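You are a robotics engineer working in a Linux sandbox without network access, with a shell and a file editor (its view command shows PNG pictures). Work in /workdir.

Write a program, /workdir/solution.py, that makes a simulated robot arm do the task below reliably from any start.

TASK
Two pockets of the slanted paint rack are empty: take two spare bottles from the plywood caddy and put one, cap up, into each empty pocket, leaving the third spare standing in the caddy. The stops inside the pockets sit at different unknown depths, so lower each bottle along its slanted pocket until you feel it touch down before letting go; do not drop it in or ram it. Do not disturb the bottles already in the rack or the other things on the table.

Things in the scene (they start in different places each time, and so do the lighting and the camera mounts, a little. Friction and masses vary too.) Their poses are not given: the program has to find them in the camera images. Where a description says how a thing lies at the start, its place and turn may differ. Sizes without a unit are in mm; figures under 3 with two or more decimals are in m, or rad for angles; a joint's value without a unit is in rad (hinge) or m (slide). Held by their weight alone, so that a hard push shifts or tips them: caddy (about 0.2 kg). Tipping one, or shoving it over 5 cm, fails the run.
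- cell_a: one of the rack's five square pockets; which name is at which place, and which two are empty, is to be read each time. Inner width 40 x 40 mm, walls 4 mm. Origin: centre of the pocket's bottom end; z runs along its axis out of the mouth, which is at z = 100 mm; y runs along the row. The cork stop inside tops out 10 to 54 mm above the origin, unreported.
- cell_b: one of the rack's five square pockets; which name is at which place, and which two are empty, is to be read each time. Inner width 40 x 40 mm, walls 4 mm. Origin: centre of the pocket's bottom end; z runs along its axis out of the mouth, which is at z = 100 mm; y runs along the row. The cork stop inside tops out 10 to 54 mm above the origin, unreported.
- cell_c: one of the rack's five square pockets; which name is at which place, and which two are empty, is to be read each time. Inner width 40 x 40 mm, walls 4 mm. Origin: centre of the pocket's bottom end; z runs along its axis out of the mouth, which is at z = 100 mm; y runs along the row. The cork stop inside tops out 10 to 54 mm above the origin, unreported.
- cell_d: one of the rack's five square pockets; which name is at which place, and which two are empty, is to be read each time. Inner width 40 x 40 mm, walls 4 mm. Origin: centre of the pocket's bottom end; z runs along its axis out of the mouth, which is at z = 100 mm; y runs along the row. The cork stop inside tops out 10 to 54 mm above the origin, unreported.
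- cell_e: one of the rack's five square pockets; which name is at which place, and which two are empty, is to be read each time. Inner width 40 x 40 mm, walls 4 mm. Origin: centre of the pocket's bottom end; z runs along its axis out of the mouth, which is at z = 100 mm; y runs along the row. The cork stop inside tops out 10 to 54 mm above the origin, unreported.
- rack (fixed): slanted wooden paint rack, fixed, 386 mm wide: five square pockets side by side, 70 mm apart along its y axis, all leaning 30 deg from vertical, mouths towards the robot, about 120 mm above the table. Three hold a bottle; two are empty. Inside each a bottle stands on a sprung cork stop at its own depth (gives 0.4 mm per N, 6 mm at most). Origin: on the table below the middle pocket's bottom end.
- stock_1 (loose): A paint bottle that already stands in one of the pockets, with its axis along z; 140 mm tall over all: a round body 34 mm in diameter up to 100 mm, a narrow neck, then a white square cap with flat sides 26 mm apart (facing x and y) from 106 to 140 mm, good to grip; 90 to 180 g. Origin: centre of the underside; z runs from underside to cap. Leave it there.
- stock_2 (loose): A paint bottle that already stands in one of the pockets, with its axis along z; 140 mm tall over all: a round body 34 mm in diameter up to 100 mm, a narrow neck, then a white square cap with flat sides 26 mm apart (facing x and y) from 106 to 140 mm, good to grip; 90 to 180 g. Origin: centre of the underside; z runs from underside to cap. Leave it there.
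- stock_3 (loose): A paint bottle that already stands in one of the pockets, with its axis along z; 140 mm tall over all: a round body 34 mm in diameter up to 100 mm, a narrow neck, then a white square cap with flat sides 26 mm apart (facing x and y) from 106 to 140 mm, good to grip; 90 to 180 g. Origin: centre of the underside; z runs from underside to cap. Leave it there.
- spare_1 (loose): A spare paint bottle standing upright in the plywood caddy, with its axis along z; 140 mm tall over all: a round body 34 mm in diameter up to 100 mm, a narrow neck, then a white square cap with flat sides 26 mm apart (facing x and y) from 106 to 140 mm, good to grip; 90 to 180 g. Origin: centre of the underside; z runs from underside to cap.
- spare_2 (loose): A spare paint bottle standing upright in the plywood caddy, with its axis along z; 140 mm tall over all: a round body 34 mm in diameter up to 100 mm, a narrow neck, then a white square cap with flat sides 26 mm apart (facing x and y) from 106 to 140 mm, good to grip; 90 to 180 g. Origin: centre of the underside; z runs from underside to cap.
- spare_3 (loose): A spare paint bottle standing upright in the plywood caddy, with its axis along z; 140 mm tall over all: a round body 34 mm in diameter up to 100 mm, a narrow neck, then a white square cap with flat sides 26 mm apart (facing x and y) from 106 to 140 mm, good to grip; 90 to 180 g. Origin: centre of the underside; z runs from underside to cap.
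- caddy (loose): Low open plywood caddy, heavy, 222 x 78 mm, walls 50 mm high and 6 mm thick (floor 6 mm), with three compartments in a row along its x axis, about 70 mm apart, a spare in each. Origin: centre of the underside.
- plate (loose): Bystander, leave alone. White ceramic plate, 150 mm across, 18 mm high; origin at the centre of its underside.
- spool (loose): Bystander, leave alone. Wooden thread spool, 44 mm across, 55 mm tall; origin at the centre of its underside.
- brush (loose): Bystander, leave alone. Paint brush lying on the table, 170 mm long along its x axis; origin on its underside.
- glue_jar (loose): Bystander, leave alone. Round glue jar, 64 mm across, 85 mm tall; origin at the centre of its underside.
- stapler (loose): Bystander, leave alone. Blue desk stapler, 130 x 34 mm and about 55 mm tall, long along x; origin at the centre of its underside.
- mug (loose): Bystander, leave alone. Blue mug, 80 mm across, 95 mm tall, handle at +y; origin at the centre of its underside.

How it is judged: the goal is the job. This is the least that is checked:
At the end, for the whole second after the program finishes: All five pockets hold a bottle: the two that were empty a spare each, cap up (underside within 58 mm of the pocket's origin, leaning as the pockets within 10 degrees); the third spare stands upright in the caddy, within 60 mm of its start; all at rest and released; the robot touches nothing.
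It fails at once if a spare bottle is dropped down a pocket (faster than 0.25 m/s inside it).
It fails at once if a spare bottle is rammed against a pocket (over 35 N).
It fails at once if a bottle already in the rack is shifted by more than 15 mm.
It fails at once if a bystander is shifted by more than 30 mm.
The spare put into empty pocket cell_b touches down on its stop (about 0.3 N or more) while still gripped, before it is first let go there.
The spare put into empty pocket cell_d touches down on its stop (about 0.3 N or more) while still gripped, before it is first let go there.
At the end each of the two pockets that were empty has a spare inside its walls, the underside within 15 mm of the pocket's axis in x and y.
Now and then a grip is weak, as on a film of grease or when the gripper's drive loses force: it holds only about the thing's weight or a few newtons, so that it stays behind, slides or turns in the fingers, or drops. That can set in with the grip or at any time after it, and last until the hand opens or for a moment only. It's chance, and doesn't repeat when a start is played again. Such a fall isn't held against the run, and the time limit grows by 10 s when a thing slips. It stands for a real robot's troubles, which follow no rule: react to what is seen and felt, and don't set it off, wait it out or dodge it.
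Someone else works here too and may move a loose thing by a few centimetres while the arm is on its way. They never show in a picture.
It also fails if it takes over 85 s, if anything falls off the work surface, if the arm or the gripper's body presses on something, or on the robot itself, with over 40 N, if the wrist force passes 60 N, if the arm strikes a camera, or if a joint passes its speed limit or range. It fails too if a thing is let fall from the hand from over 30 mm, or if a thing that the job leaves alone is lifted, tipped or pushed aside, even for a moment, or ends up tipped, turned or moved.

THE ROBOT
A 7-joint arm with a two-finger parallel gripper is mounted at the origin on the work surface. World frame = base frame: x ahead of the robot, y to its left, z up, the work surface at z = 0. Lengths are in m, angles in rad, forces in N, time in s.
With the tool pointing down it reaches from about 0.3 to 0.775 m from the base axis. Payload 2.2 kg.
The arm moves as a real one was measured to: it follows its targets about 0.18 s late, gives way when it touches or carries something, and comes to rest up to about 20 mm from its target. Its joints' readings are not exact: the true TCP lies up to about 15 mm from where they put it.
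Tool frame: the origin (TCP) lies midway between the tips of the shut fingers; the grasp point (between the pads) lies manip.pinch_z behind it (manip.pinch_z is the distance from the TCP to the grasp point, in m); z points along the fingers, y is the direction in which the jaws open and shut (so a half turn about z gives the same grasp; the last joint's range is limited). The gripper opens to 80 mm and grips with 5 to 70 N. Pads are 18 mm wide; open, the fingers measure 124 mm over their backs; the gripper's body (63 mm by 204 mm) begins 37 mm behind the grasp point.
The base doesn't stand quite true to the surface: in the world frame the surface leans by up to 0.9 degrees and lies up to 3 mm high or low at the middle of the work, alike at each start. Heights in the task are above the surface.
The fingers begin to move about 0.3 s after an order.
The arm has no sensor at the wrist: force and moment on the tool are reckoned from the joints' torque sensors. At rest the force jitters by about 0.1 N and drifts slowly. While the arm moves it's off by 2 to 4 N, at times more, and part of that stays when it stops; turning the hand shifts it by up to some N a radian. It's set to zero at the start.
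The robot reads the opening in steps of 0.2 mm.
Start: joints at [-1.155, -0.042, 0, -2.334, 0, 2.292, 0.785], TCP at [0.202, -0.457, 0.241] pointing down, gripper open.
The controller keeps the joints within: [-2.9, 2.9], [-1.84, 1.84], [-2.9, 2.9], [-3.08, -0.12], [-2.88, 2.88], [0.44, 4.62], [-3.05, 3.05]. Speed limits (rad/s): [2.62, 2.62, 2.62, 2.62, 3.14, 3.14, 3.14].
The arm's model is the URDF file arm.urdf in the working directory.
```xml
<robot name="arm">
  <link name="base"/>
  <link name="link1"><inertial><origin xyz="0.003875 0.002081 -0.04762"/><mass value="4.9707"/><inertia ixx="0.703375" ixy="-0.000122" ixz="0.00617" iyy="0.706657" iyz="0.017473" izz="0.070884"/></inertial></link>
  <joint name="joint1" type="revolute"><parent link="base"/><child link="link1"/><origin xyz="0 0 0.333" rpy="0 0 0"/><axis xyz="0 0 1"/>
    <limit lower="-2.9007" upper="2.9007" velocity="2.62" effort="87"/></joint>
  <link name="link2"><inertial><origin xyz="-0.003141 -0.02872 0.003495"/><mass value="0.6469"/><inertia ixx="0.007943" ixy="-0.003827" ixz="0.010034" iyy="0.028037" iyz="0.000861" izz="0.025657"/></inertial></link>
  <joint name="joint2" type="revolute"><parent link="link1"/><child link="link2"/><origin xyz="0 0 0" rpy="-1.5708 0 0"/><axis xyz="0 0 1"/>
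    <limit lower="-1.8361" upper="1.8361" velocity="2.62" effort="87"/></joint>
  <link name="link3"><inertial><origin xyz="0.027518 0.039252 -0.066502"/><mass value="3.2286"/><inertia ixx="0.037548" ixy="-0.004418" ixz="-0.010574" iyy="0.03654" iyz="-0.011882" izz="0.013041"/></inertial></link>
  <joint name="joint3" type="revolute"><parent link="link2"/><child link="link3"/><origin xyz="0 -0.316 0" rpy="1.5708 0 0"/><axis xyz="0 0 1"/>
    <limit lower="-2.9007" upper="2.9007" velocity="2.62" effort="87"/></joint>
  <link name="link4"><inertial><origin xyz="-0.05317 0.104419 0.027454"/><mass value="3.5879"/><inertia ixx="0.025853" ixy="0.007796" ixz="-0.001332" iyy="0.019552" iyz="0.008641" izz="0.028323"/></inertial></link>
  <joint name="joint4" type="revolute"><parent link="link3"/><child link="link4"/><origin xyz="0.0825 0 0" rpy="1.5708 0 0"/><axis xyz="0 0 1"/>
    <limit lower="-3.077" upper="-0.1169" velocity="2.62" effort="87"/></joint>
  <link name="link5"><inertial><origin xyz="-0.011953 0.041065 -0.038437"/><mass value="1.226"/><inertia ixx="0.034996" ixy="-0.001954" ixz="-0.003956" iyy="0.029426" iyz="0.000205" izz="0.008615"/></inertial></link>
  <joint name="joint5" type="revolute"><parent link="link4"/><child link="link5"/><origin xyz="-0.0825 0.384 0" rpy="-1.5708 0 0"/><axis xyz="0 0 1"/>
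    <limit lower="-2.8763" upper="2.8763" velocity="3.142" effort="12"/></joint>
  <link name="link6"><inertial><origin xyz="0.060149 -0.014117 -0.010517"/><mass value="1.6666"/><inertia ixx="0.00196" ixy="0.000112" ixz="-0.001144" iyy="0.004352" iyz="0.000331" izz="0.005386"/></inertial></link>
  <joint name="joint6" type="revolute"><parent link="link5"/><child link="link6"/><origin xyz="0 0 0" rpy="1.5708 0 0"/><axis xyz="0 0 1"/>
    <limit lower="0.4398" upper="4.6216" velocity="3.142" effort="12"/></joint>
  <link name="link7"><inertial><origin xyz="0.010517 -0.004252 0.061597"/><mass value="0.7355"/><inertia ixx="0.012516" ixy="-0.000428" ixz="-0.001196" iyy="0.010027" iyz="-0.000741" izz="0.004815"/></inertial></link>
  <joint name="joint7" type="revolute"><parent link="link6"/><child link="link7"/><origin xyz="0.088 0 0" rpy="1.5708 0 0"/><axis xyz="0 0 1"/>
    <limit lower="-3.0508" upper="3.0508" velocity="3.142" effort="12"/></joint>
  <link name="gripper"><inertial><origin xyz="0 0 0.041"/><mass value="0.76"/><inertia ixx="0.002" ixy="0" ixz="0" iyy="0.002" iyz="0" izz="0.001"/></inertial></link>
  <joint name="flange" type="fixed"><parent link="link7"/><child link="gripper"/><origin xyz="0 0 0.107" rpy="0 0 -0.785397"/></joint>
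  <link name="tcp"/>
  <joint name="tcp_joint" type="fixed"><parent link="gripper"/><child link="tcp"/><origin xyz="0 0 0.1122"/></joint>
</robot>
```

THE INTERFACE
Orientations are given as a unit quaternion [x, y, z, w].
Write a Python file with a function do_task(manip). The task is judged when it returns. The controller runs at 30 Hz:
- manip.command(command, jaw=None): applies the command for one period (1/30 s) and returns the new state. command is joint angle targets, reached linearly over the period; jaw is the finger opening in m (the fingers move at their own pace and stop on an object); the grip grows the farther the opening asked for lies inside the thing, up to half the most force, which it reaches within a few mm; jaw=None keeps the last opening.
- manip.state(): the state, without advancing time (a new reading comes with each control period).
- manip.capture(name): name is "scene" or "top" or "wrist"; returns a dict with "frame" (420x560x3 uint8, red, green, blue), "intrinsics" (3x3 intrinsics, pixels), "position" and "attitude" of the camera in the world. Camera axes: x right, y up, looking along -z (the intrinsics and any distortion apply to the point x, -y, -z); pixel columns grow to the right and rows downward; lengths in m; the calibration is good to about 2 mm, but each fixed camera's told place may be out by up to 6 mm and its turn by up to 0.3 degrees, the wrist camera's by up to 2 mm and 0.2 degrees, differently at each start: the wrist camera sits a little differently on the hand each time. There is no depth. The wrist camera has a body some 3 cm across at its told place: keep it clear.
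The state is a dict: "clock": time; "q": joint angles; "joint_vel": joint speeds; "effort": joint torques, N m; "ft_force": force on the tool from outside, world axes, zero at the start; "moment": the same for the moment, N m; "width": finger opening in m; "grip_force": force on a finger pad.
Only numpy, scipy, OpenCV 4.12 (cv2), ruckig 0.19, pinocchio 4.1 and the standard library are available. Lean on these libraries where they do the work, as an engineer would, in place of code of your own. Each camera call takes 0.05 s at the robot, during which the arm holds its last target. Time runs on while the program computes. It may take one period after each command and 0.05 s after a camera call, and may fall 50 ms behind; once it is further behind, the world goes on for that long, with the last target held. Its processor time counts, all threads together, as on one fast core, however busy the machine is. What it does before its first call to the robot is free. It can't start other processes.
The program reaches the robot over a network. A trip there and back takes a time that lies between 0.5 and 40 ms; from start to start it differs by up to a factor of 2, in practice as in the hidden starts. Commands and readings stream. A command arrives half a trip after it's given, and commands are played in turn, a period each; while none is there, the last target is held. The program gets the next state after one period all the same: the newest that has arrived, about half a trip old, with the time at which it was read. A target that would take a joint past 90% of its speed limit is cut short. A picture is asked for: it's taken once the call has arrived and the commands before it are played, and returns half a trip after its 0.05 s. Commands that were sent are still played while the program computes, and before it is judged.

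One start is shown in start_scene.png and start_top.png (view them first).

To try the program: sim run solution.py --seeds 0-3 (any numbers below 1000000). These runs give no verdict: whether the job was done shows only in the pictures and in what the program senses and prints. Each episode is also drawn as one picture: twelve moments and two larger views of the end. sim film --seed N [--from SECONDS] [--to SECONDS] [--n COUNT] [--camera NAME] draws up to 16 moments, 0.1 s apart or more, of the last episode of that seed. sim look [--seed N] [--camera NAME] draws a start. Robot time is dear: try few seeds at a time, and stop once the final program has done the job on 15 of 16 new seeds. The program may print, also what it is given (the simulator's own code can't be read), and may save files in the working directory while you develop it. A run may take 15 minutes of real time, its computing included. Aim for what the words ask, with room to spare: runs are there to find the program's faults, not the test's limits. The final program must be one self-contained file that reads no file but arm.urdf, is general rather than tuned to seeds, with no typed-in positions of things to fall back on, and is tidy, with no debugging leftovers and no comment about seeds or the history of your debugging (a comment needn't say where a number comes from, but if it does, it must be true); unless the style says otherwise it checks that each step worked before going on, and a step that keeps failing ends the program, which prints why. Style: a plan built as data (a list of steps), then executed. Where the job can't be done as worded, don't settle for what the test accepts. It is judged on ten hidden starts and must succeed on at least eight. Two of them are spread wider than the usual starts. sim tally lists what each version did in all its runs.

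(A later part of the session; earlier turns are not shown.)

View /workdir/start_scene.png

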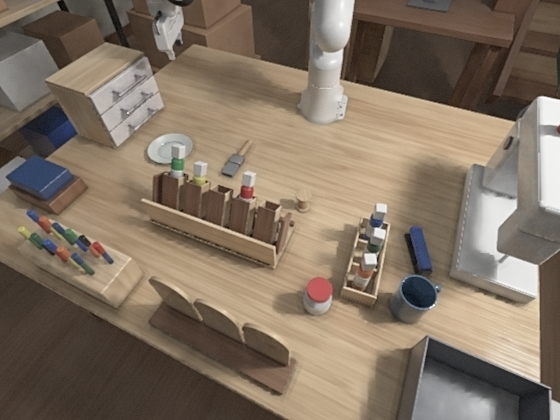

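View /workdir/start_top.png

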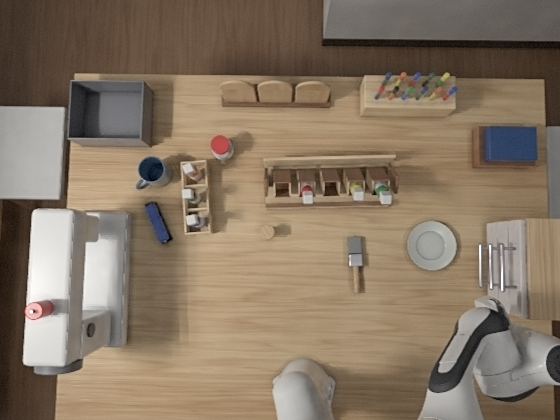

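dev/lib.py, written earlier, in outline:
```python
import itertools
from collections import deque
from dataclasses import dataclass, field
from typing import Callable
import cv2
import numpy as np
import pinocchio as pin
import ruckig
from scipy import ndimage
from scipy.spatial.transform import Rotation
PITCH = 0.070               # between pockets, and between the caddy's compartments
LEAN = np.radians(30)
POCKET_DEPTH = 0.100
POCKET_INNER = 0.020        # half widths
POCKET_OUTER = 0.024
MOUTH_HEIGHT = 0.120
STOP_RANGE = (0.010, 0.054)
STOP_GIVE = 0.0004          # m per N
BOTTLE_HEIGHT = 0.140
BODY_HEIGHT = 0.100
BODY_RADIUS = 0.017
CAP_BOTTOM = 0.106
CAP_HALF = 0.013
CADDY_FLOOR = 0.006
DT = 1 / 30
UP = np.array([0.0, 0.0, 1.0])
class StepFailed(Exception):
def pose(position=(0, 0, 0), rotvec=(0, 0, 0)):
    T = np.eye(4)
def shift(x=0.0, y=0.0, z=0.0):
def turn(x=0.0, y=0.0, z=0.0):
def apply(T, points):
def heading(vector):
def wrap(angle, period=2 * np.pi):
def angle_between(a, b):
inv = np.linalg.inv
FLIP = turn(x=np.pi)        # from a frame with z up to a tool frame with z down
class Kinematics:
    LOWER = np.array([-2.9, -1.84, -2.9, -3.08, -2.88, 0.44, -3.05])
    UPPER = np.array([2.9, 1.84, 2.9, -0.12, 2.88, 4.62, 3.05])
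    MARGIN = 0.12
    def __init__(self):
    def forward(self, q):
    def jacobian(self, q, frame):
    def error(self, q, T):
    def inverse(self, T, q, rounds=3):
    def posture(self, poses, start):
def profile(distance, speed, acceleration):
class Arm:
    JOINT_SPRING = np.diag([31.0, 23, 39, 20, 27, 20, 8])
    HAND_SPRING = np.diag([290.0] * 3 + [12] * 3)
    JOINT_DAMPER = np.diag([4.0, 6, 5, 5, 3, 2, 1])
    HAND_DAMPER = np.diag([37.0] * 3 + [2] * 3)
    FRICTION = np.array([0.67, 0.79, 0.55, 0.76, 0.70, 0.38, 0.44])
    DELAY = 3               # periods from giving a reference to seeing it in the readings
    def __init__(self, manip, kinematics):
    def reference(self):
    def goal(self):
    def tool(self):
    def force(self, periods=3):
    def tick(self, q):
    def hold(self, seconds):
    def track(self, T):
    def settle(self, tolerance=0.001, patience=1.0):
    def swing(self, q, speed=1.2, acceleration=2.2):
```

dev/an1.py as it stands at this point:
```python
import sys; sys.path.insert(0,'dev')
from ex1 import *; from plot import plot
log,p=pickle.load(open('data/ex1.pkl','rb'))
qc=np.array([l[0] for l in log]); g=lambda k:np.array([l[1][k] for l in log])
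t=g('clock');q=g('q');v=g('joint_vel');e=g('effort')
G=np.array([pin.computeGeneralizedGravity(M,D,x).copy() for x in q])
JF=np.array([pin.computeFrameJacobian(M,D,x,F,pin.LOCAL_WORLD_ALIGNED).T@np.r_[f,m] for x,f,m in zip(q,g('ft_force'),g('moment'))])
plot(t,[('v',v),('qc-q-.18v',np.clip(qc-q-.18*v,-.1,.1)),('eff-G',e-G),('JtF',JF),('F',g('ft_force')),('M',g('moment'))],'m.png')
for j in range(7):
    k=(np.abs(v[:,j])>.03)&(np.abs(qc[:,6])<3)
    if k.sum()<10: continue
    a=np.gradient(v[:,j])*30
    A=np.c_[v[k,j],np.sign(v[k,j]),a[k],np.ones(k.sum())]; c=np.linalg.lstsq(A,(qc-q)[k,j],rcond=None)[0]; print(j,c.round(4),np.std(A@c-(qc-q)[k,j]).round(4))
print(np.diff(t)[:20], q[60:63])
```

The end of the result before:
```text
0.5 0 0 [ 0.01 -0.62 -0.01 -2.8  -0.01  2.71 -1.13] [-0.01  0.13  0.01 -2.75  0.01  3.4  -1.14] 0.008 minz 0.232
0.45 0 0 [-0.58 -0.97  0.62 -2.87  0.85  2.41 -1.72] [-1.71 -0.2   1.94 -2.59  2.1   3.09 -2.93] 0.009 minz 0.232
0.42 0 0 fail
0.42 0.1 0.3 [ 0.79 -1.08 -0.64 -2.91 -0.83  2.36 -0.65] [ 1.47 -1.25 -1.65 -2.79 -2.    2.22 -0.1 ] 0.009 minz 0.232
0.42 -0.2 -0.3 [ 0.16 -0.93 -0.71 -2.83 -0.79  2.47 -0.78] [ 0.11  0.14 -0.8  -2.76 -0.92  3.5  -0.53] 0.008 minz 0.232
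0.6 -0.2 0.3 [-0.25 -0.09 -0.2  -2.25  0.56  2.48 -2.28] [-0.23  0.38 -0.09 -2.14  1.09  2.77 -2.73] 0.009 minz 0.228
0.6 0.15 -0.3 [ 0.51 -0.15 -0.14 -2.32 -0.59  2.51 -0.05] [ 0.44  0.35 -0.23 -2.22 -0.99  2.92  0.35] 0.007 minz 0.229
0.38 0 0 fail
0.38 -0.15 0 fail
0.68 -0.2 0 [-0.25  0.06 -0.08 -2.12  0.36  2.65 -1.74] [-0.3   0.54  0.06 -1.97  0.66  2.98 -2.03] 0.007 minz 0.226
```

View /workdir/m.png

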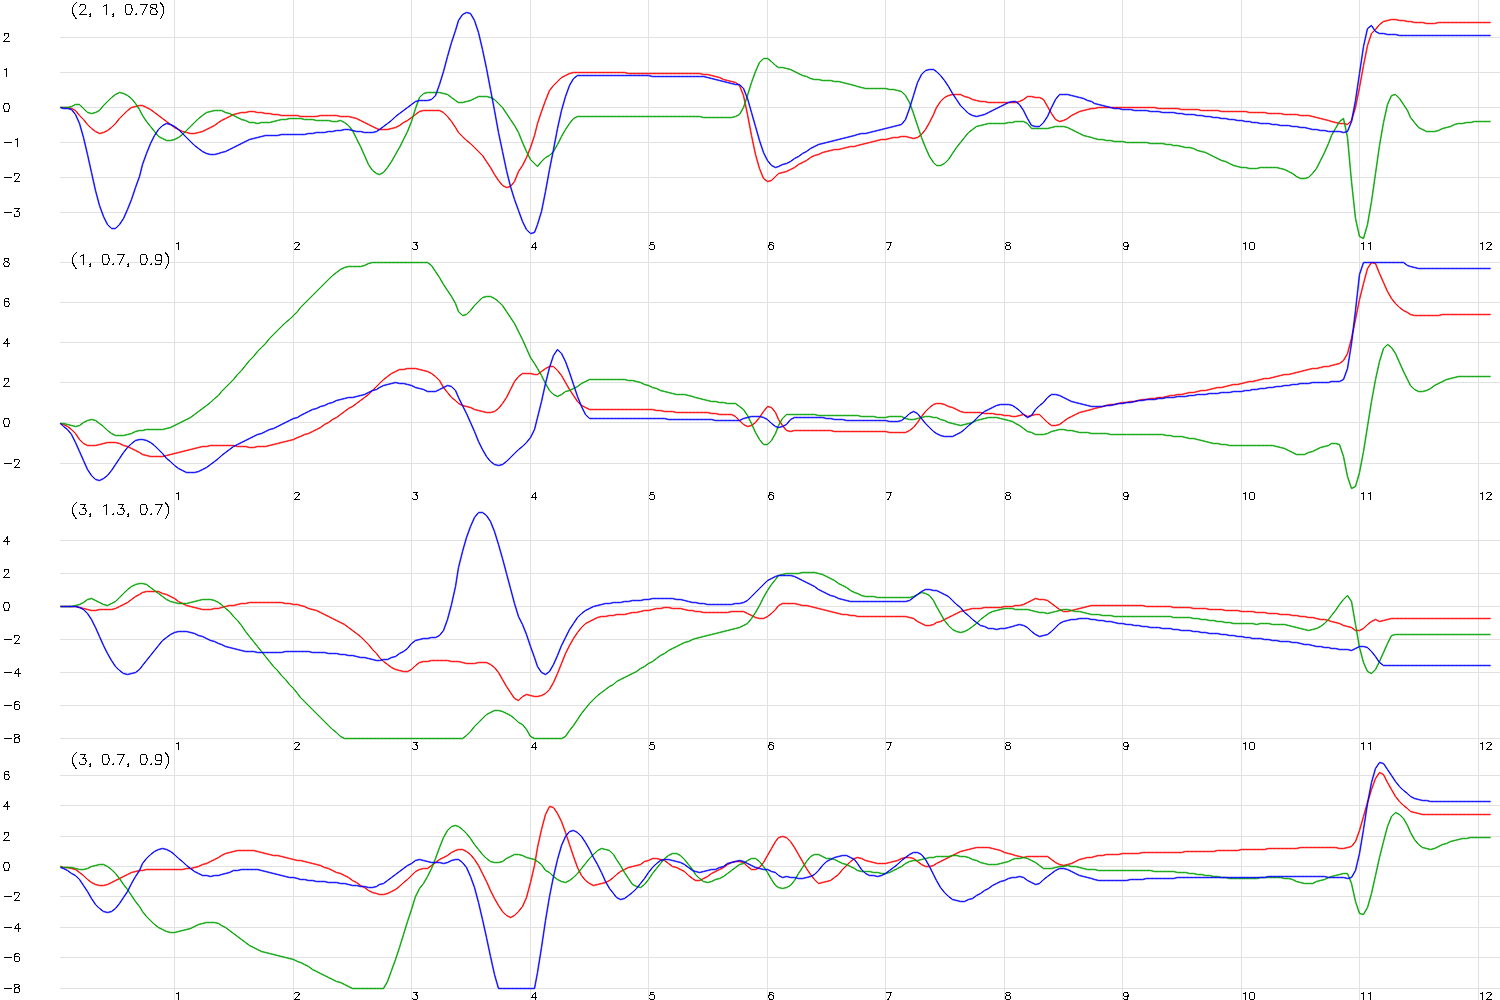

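```bash
cd /workdir; cat > dev/p3_vis.py <<'E'
# ---------------------------------------------------------------- seeing

class View:
    """One picture and the camera pose it was taken from (x right, y down, z ahead)."""

    def __init__(self, shot):
        self.rgb = np.asarray(shot["frame"], np.float32)
        self.K = np.asarray(shot["intrinsics"], float)
        self.camera = pose(shot["position"], Rotation.from_quat(shot["attitude"]).as_rotvec()) @ FLIP
        self.eye = self.camera[:3, 3]
        red, green, blue = cv2.split(np.log(self.rgb + 20))
        self.tone = cv2.merge([(red + green + blue) / 3, 1.5 * (red - green), 1.5 * (green - blue)])
        darkest, lightest = self.rgb.min(axis=2), self.rgb.max(axis=2)
        self.grey = np.clip((0.27 - (lightest - darkest) / (lightest + 10)) / 0.12, 0, 1)
        self.white = self.grey * darkest / np.median(lightest)

    def project(self, points):
        rays = apply(inv(self.camera), points) @ self.K.T
        return rays[..., :2] / np.maximum(rays[..., 2:], 1e-3)

    def contains(self, pixels, border=4):
        return np.all((pixels > border) & (pixels < np.array(self.rgb.shape[1::-1]) - border), axis=-1)

    @staticmethod
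    def sample(image, pixels):
        pixels = np.asarray(pixels, np.float32)
        return cv2.remap(image, pixels[..., 0], pixels[..., 1], cv2.INTER_LINEAR)

    def flatten(self, image, corner, size, step):
        """The image as it would lie on a level plane; columns run along x, rows along y."""
        plane = np.array([[step, 0, corner[0]], [0, step, corner[1]], [0, 0, corner[2]], [0, 0, 1]])
        homography = self.K @ inv(self.camera)[:3] @ plane
        return cv2.warpPerspective(image, homography, tuple(round(s / step) for s in size),
                                   flags=cv2.INTER_LINEAR | cv2.WARP_INVERSE_MAP)


def segments(ends, spacing):
    """Points and unit tangents along straight edges, leaving out the corners."""
    points, tangents = [], []
    for a, b in np.asarray(ends, float):
        length = np.linalg.norm(b - a)
        count = max(2, round(length / spacing))
        points.append(np.linspace(a, b, count + 2)[1:-1])
        tangents.append(np.tile((b - a) / length, (count, 1)))
    return np.vstack(points), np.vstack(tangents)


def square(half, z, y=0.0):
    corners = [(half, y + half, z), (-half, y + half, z), (-half, y - half, z), (half, y - half, z)]
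    return list(zip(corners, corners[1:] + corners[:1]))


def hidden(eye, points, box):
    """Which points the box (pose, lowest corner, highest corner) hides from the eye."""
    T, low, high = box
    origin = apply(inv(T), eye)
    rays = apply(inv(T), points) - origin + 1e-12
    a, b = (np.array(low) - origin) / rays, (np.array(high) - origin) / rays
    enter, leave = np.minimum(a, b).max(axis=1), np.maximum(a, b).min(axis=1)
    return (enter < leave) & (enter < 1) & (leave > 0)


def column(T, half, bottom, top):
    return T, (-half, -half, bottom), (half, half, top)


def bottle_boxes(T, margin=0.002):
    return [column(T, BODY_RADIUS + margin, -margin, BODY_HEIGHT),
            column(T, CAP_HALF + margin, BODY_HEIGHT, BOTTLE_HEIGHT + margin)]


def hand_boxes(tool, width):
    inner = width / 2 - 0.001
    return [(tool, (-0.011, inner, -0.06), (0.011, inner + 0.026, 0.002)),
            (tool, (-0.011, -inner - 0.026, -0.06), (0.011, -inner, 0.002)),
            (tool, (-0.033, -0.102, -0.10), (0.033, 0.102, -0.044))]


def rack_edges(index):
    """Edges of all pockets, in the frame of one pocket's mouth (z out of it, y along the row)."""
    ends, solids = [], []
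    for y in (np.arange(5) - index) * PITCH:
        ends += square(POCKET_INNER, 0, y) + square(POCKET_OUTER, 0, y)
        ends += [(top, (top[0], top[1], -0.06)) for top, _ in square(POCKET_OUTER, 0, y)]
        solids.append(column(shift(y=y), POCKET_OUTER - 0.0005, -POCKET_DEPTH, -0.0005))
    points, tangents = segments(ends, 0.004)

    def visible(eye):
        keep = ~np.any([hidden(eye, points, solid) for solid in solids], axis=0)
        return points[keep], tangents[keep]
    return visible


def cap_edges(eye):
    """Edges of a cap, in a frame at the middle of its top face."""
    half, length = CAP_HALF - 0.0003, BOTTLE_HEIGHT - CAP_BOTTOM
    ends = square(half, 0) + [(top, (top[0], top[1], -length)) for top, _ in square(half, 0)]
    points, tangents = segments(ends + square(half, -length), 0.003)
    keep = ~hidden(eye, points, column(np.eye(4), half - 0.0005, -length + 0.0005, -0.0005))
    return points[keep], tangents[keep]


@dataclass
class Match:
    pose: np.ndarray
    support: float          # share of the visible edge points that lie on an edge of the picture


class EdgeProfiles:
    """Edge strength across each projected model edge, and how a small twist moves the edge."""

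    STEP = 0.5              # pixels

    def __init__(self, view, edges, T, occluders, reach):
        points, tangents = edges(apply(inv(T), view.eye))
        world = apply(T, points)
        pixels = view.project(world)
        along = view.project(apply(T, points + 1e-3 * tangents)) - pixels
        length = np.linalg.norm(along, axis=1)
        keep = view.contains(pixels) & (length > 0.15 * length.max())
        for box in occluders:
            keep &= ~hidden(view.eye, world, box)
        if keep.sum() < 12:
            raise StepFailed("too little of it is in view")
        points, pixels, along = points[keep], pixels[keep], along[keep] / length[keep, None]
        across = along[:, ::-1] * [1, -1]
        self.jacobian = np.stack(
            [((view.project(apply(T @ pose(d[:3], d[3:]), points)) - pixels) * across).sum(axis=1)
             for d in 1e-5 * np.eye(6)], axis=1) / 1e-5
        self.offsets = np.arange(-reach, reach + self.STEP, self.STEP)
        lines = pixels[:, None] + self.offsets[:, None] * across[:, None]
        tones = np.mean([view.sample(view.tone, lines + k * along[:, None]) for k in (-1.5, 0, 1.5)], axis=0)
        self.slope = np.linalg.norm(ndimage.gaussian_filter1d(tones, 1.0, axis=1, order=1), axis=2) / self.STEP
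        self.strength = self.slope / (self.slope + 0.08)

    def score(self, twists, blur=1.0):
        strength = ndimage.gaussian_filter1d(self.strength, blur / self.STEP, axis=1)
        columns = np.rint((twists @ self.jacobian.T - self.offsets[0]) / self.STEP).astype(int)
        return strength[np.arange(len(strength)), np.clip(columns, 0, len(self.offsets) - 1)].mean(axis=1)

    def nearest(self, shifts, spread):
        """Offset of the edge peak that best suits each expected shift, and its weight."""
        left, middle, right = self.slope[:, :-2], self.slope[:, 1:-1], self.slope[:, 2:]
        peaks = (middle > left) & (middle >= right)
        bend = np.minimum(left - 2 * middle + right, -1e-9)
        places = self.offsets[1:-1] + self.STEP * np.clip(0.5 * (left - right) / bend, -1, 1)
        weights = peaks * self.strength[:, 1:-1] * np.exp(-0.5 * ((places - shifts[:, None]) / spread) ** 2)
        rows, best = np.arange(len(weights)), weights.argmax(axis=1)
        return places[rows, best], weights[rows, best]


def search_edges(view, edges, guesses, ranges, occluders=(), reach=40):
    """The best of a grid of twists (one list of values per axis) about each guess."""
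    twists = np.array(list(itertools.product(*ranges)))
    found = []
    for T in guesses:
        scores = EdgeProfiles(view, edges, T, occluders, reach).score(twists)
        best = twists[scores.argmax()]
        found.append((scores.max(), T @ pose(best[:3], best[3:])))
    return max(found, key=lambda item: item[0])[1]


def fit_edges(view, edges, T, leeway, occluders=(), spreads=(2.0, 1.2, 0.8)):
    """Refines T so that the model's edges lie on the picture's; leeway is the prior, per axis."""
    stiffness, total = np.diag(1 / np.square(leeway)), np.zeros(6)
    for spread in spreads:
        profiles = EdgeProfiles(view, edges, T, occluders, 8)
        J, twist = profiles.jacobian, np.zeros(6)
        for _ in range(4):
            places, weights = profiles.nearest(J @ twist, spread)
            twist = np.linalg.solve(J.T * weights @ J + stiffness, J.T * weights @ places - stiffness @ total)
        T, total = T @ pose(twist[:3], twist[3:]), total + twist
    return Match(T, float(np.mean(weights > 0.15)))


def steps(extent, step):
    return np.arange(-extent, extent + step / 2, step)


def find_rack(top):
    """Poses of the five pocket mouths, from the row of red-brown pocket faces seen from above."""
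    step, height = 0.003, 0.088
    corner = np.array([0.2, -0.55, height])
    redness = top.flatten(np.clip(top.tone[..., 1], 0, 0.6) - 0.25 * top.tone[..., 0], corner, (0.65, 1.1), step)
    u, v = np.meshgrid(steps(0.21, step), steps(0.21, step))
    best = (-np.inf,)
    for yaw in np.radians(steps(45, 1.5)):
        x, y = np.cos(yaw) * u + np.sin(yaw) * v, np.cos(yaw) * v - np.sin(yaw) * u
        off_face = np.abs(wrap(y, PITCH))
        faces = (np.abs(x) < 0.024) & (off_face < 0.022) & (np.abs(y) < 2.5 * PITCH)
        gaps = (np.abs(x) < 0.024) & (off_face > 0.026) & (np.abs(y) < 2.5 * PITCH)
        behind = (np.abs(x - 0.036) < 0.008) & (np.abs(y) < 2.5 * PITCH)
        kernel = faces / faces.sum() - 0.7 * gaps / gaps.sum() - 0.3 * behind / behind.sum()
        _, score, _, place = cv2.minMaxLoc(cv2.filter2D(redness, -1, kernel.astype(np.float32)))
        best = max(best, (score, yaw, place))
    score, yaw, place = best
    face = shift(*(corner + [step * place[0], step * place[1], 0])) @ turn(z=yaw) @ turn(y=-LEAN)
    mouth = face @ shift(x=-POCKET_OUTER, z=(MOUTH_HEIGHT - height + POCKET_OUTER * np.sin(LEAN)) / np.cos(LEAN))
    return score, mouth


def find_caps(view, centre, size, height=CADDY_FLOOR + BOTTLE_HEIGHT):
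    """Middles of the cap-sized white patches at the given height, whitest first."""
    step = 0.002
    corner = np.array([centre[0] - size[0] / 2, centre[1] - size[1] / 2, height])
    white = cv2.GaussianBlur(view.flatten(view.white, corner, size, step), (0, 0), 1)
    patches = (cv2.morphologyEx(white, cv2.MORPH_OPEN, cv2.getStructuringElement(cv2.MORPH_ELLIPSE, (9, 9)))
               - cv2.morphologyEx(white, cv2.MORPH_OPEN, cv2.getStructuringElement(cv2.MORPH_ELLIPSE, (25, 25))))
    patches = cv2.GaussianBlur(patches, (0, 0), 3)
    rows, columns = np.nonzero((patches == ndimage.maximum_filter(patches, 19)) & (patches > 0.35))
    order = np.argsort(-patches[rows, columns])
    return [corner + [step * columns[i], step * rows[i], 0] for i in order]


def whiteness(view, points):
    """How white the picture is around each point."""
    return view.sample(cv2.blur(view.white, (5, 5)), view.project(points)[None])[0]


E
cat dev/p1_head.py dev/p2_arm.py dev/p3_vis.py > dev/lib.py
mkdir -p looks; for s in $(seq 0 39); do f=$(sim look --seed $s --camera top | awk '{print $2}'); mv $f looks/top_$s.png; done
cat > dev/tv1.py <<'E'
import sys,time,pickle; sys.path.insert(0,'dev')
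from lib import *
np.set_printoptions(suppress=True,precision=3,linewidth=160)
log,p=pickle.load(open('data/ex1.pkl','rb'))
def draw(v,edges,T,im,s,occ=(),col=(0,255,0)):
    pts,_=edges(apply(inv(T),v.eye)); w=apply(T,pts); k=np.ones(len(w),bool)
    for b in occ:k&=~hidden(v.eye,w,b)
    for u in v.project(w[k]): cv2.circle(im,tuple(int(x) for x in (u+.5)*s),1,col,-1)
def big(v,s): return cv2.resize(v.rgb[:,:,::-1].astype(np.uint8),None,fx=s,fy=s,interpolation=cv2.INTER_CUBIC)
if __name__=='__main__':
  out=[]
  for s in range(40):
    c=dict(p[0]); c['frame']=cv2.imread(f'looks/top_{s}.png')[:,:,::-1]; v=View(c)
    t=time.process_time(); sc,m=find_rack(v); t=time.process_time()-t
    caps=find_caps(v,(.5,0),(.7,1.2))
    print(s,round(sc,3),m[:3,3],np.degrees(heading(m[:3,0])).round(1),len(caps),round(t,2))
    im=big(v,1.5); draw(v,lambda e:segments(sum([square(.024,0,y*.07) for y in range(-2,3)],[]),.008),m,im,1.5)
    for q in caps: cv2.circle(im,tuple(int(x) for x in (v.project(q)+.5)*1.5),2,(0,0,255),-1)
    out.append(im[180:450,200:650])
  cv2.imwrite('m.png',np.vstack([np.hstack(out[i:i+4]) for i in range(0,20,4)]))
  cv2.imwrite('m2.png',np.vstack([np.hstack(out[i:i+4]) for i in range(20,40,4)]))
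E
OMP_NUM_THREADS=1 python3 dev/tv1.py
```

View /workdir/m.png

View /workdir/m2.png

```text
0 0.201 [0.497 0.001 0.12 ] -10.5 16 0.28
1 0.143 [ 0.562 -0.18   0.12 ] 21.0 20 0.26
2 0.132 [ 0.455 -0.117  0.12 ] -12.0 13 0.27
3 0.134 [ 0.628 -0.127  0.12 ] 0.0 13 0.27
4 0.154 [ 0.56  -0.182  0.12 ] -10.5 18 0.26
5 0.119 [0.609 0.362 0.12 ] 27.0 18 0.25
6 0.095 [ 0.55  -0.177  0.12 ] -1.5 20 0.24
7 0.117 [ 0.46  -0.145  0.12 ] 0.0 13 0.27
8 0.143 [0.622 0.07  0.12 ] 4.5 17 0.26
9 0.104 [ 0.541 -0.055  0.12 ] 7.5 19 0.27
10 0.13 [ 0.557 -0.041  0.12 ] -10.5 18 0.28
11 0.153 [0.619 0.109 0.12 ] -3.0 17 0.27
12 0.142 [0.617 0.163 0.12 ] -10.5 23 0.27
13 0.095 [0.635 0.115 0.12 ] -10.5 13 0.27
14 0.126 [ 0.535 -0.136  0.12 ] 7.5 24 0.26
15 0.128 [0.613 0.25  0.12 ] 42.0 13 0.27
16 0.128 [ 0.694 -0.442  0.12 ] 0.0 16 0.25
17 0.093 [ 0.574 -0.054  0.12 ] -4.5 19 0.27
18 0.204 [ 0.581 -0.107  0.12 ] -10.5 14 0.27
19 0.114 [0.515 0.046 0.12 ] -10.5 18 0.26
20 0.126 [0.627 0.144 0.12 ] -28.5 18 0.26
21 0.122 [ 0.586 -0.156  0.12 ] -9.0 16 0.26
22 0.156 [ 0.505 -0.179  0.12 ] 4.5 16 0.26
23 0.145 [ 0.432 -0.123  0.12 ] -16.5 16 0.25
24 0.12 [ 0.487 -0.049  0.12 ] 0.0 16 0.24
25 0.136 [ 0.445 -0.021  0.12 ] 3.0 17 0.25
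26 0.128 [ 0.553 -0.168  0.12 ] 3.0 17 0.25
27 0.117 [ 0.475 -0.159  0.12 ] 6.0 12 0.25
28 0.155 [ 0.696 -0.438  0.12 ] -16.5 17 0.24
29 0.116 [ 0.58  -0.102  0.12 ] -4.5 13 0.25
30 0.106 [0.403 0.067 0.12 ] -3.0 15 0.25
31 0.104 [0.623 0.189 0.12 ] -24.0 15 0.25
32 0.112 [0.551 0.371 0.12 ] 45.0 16 0.24
33 0.18 [0.652 0.005 0.12 ] -7.5 14 0.25
34 0.127 [ 0.496 -0.048  0.12 ] 3.0 16 0.25
35 0.168 [0.635 0.015 0.12 ] 10.5 15 0.25
36 0.129 [0.617 0.133 0.12 ] -13.5 14 0.25
37 0.116 [0.609 0.326 0.12 ] 27.0 17 0.26
38 0.136 [ 0.442 -0.183  0.12 ] 6.0 18 0.26
39 0.127 [ 0.685 -0.55   0.12 ] 0.0 20 0.25
```

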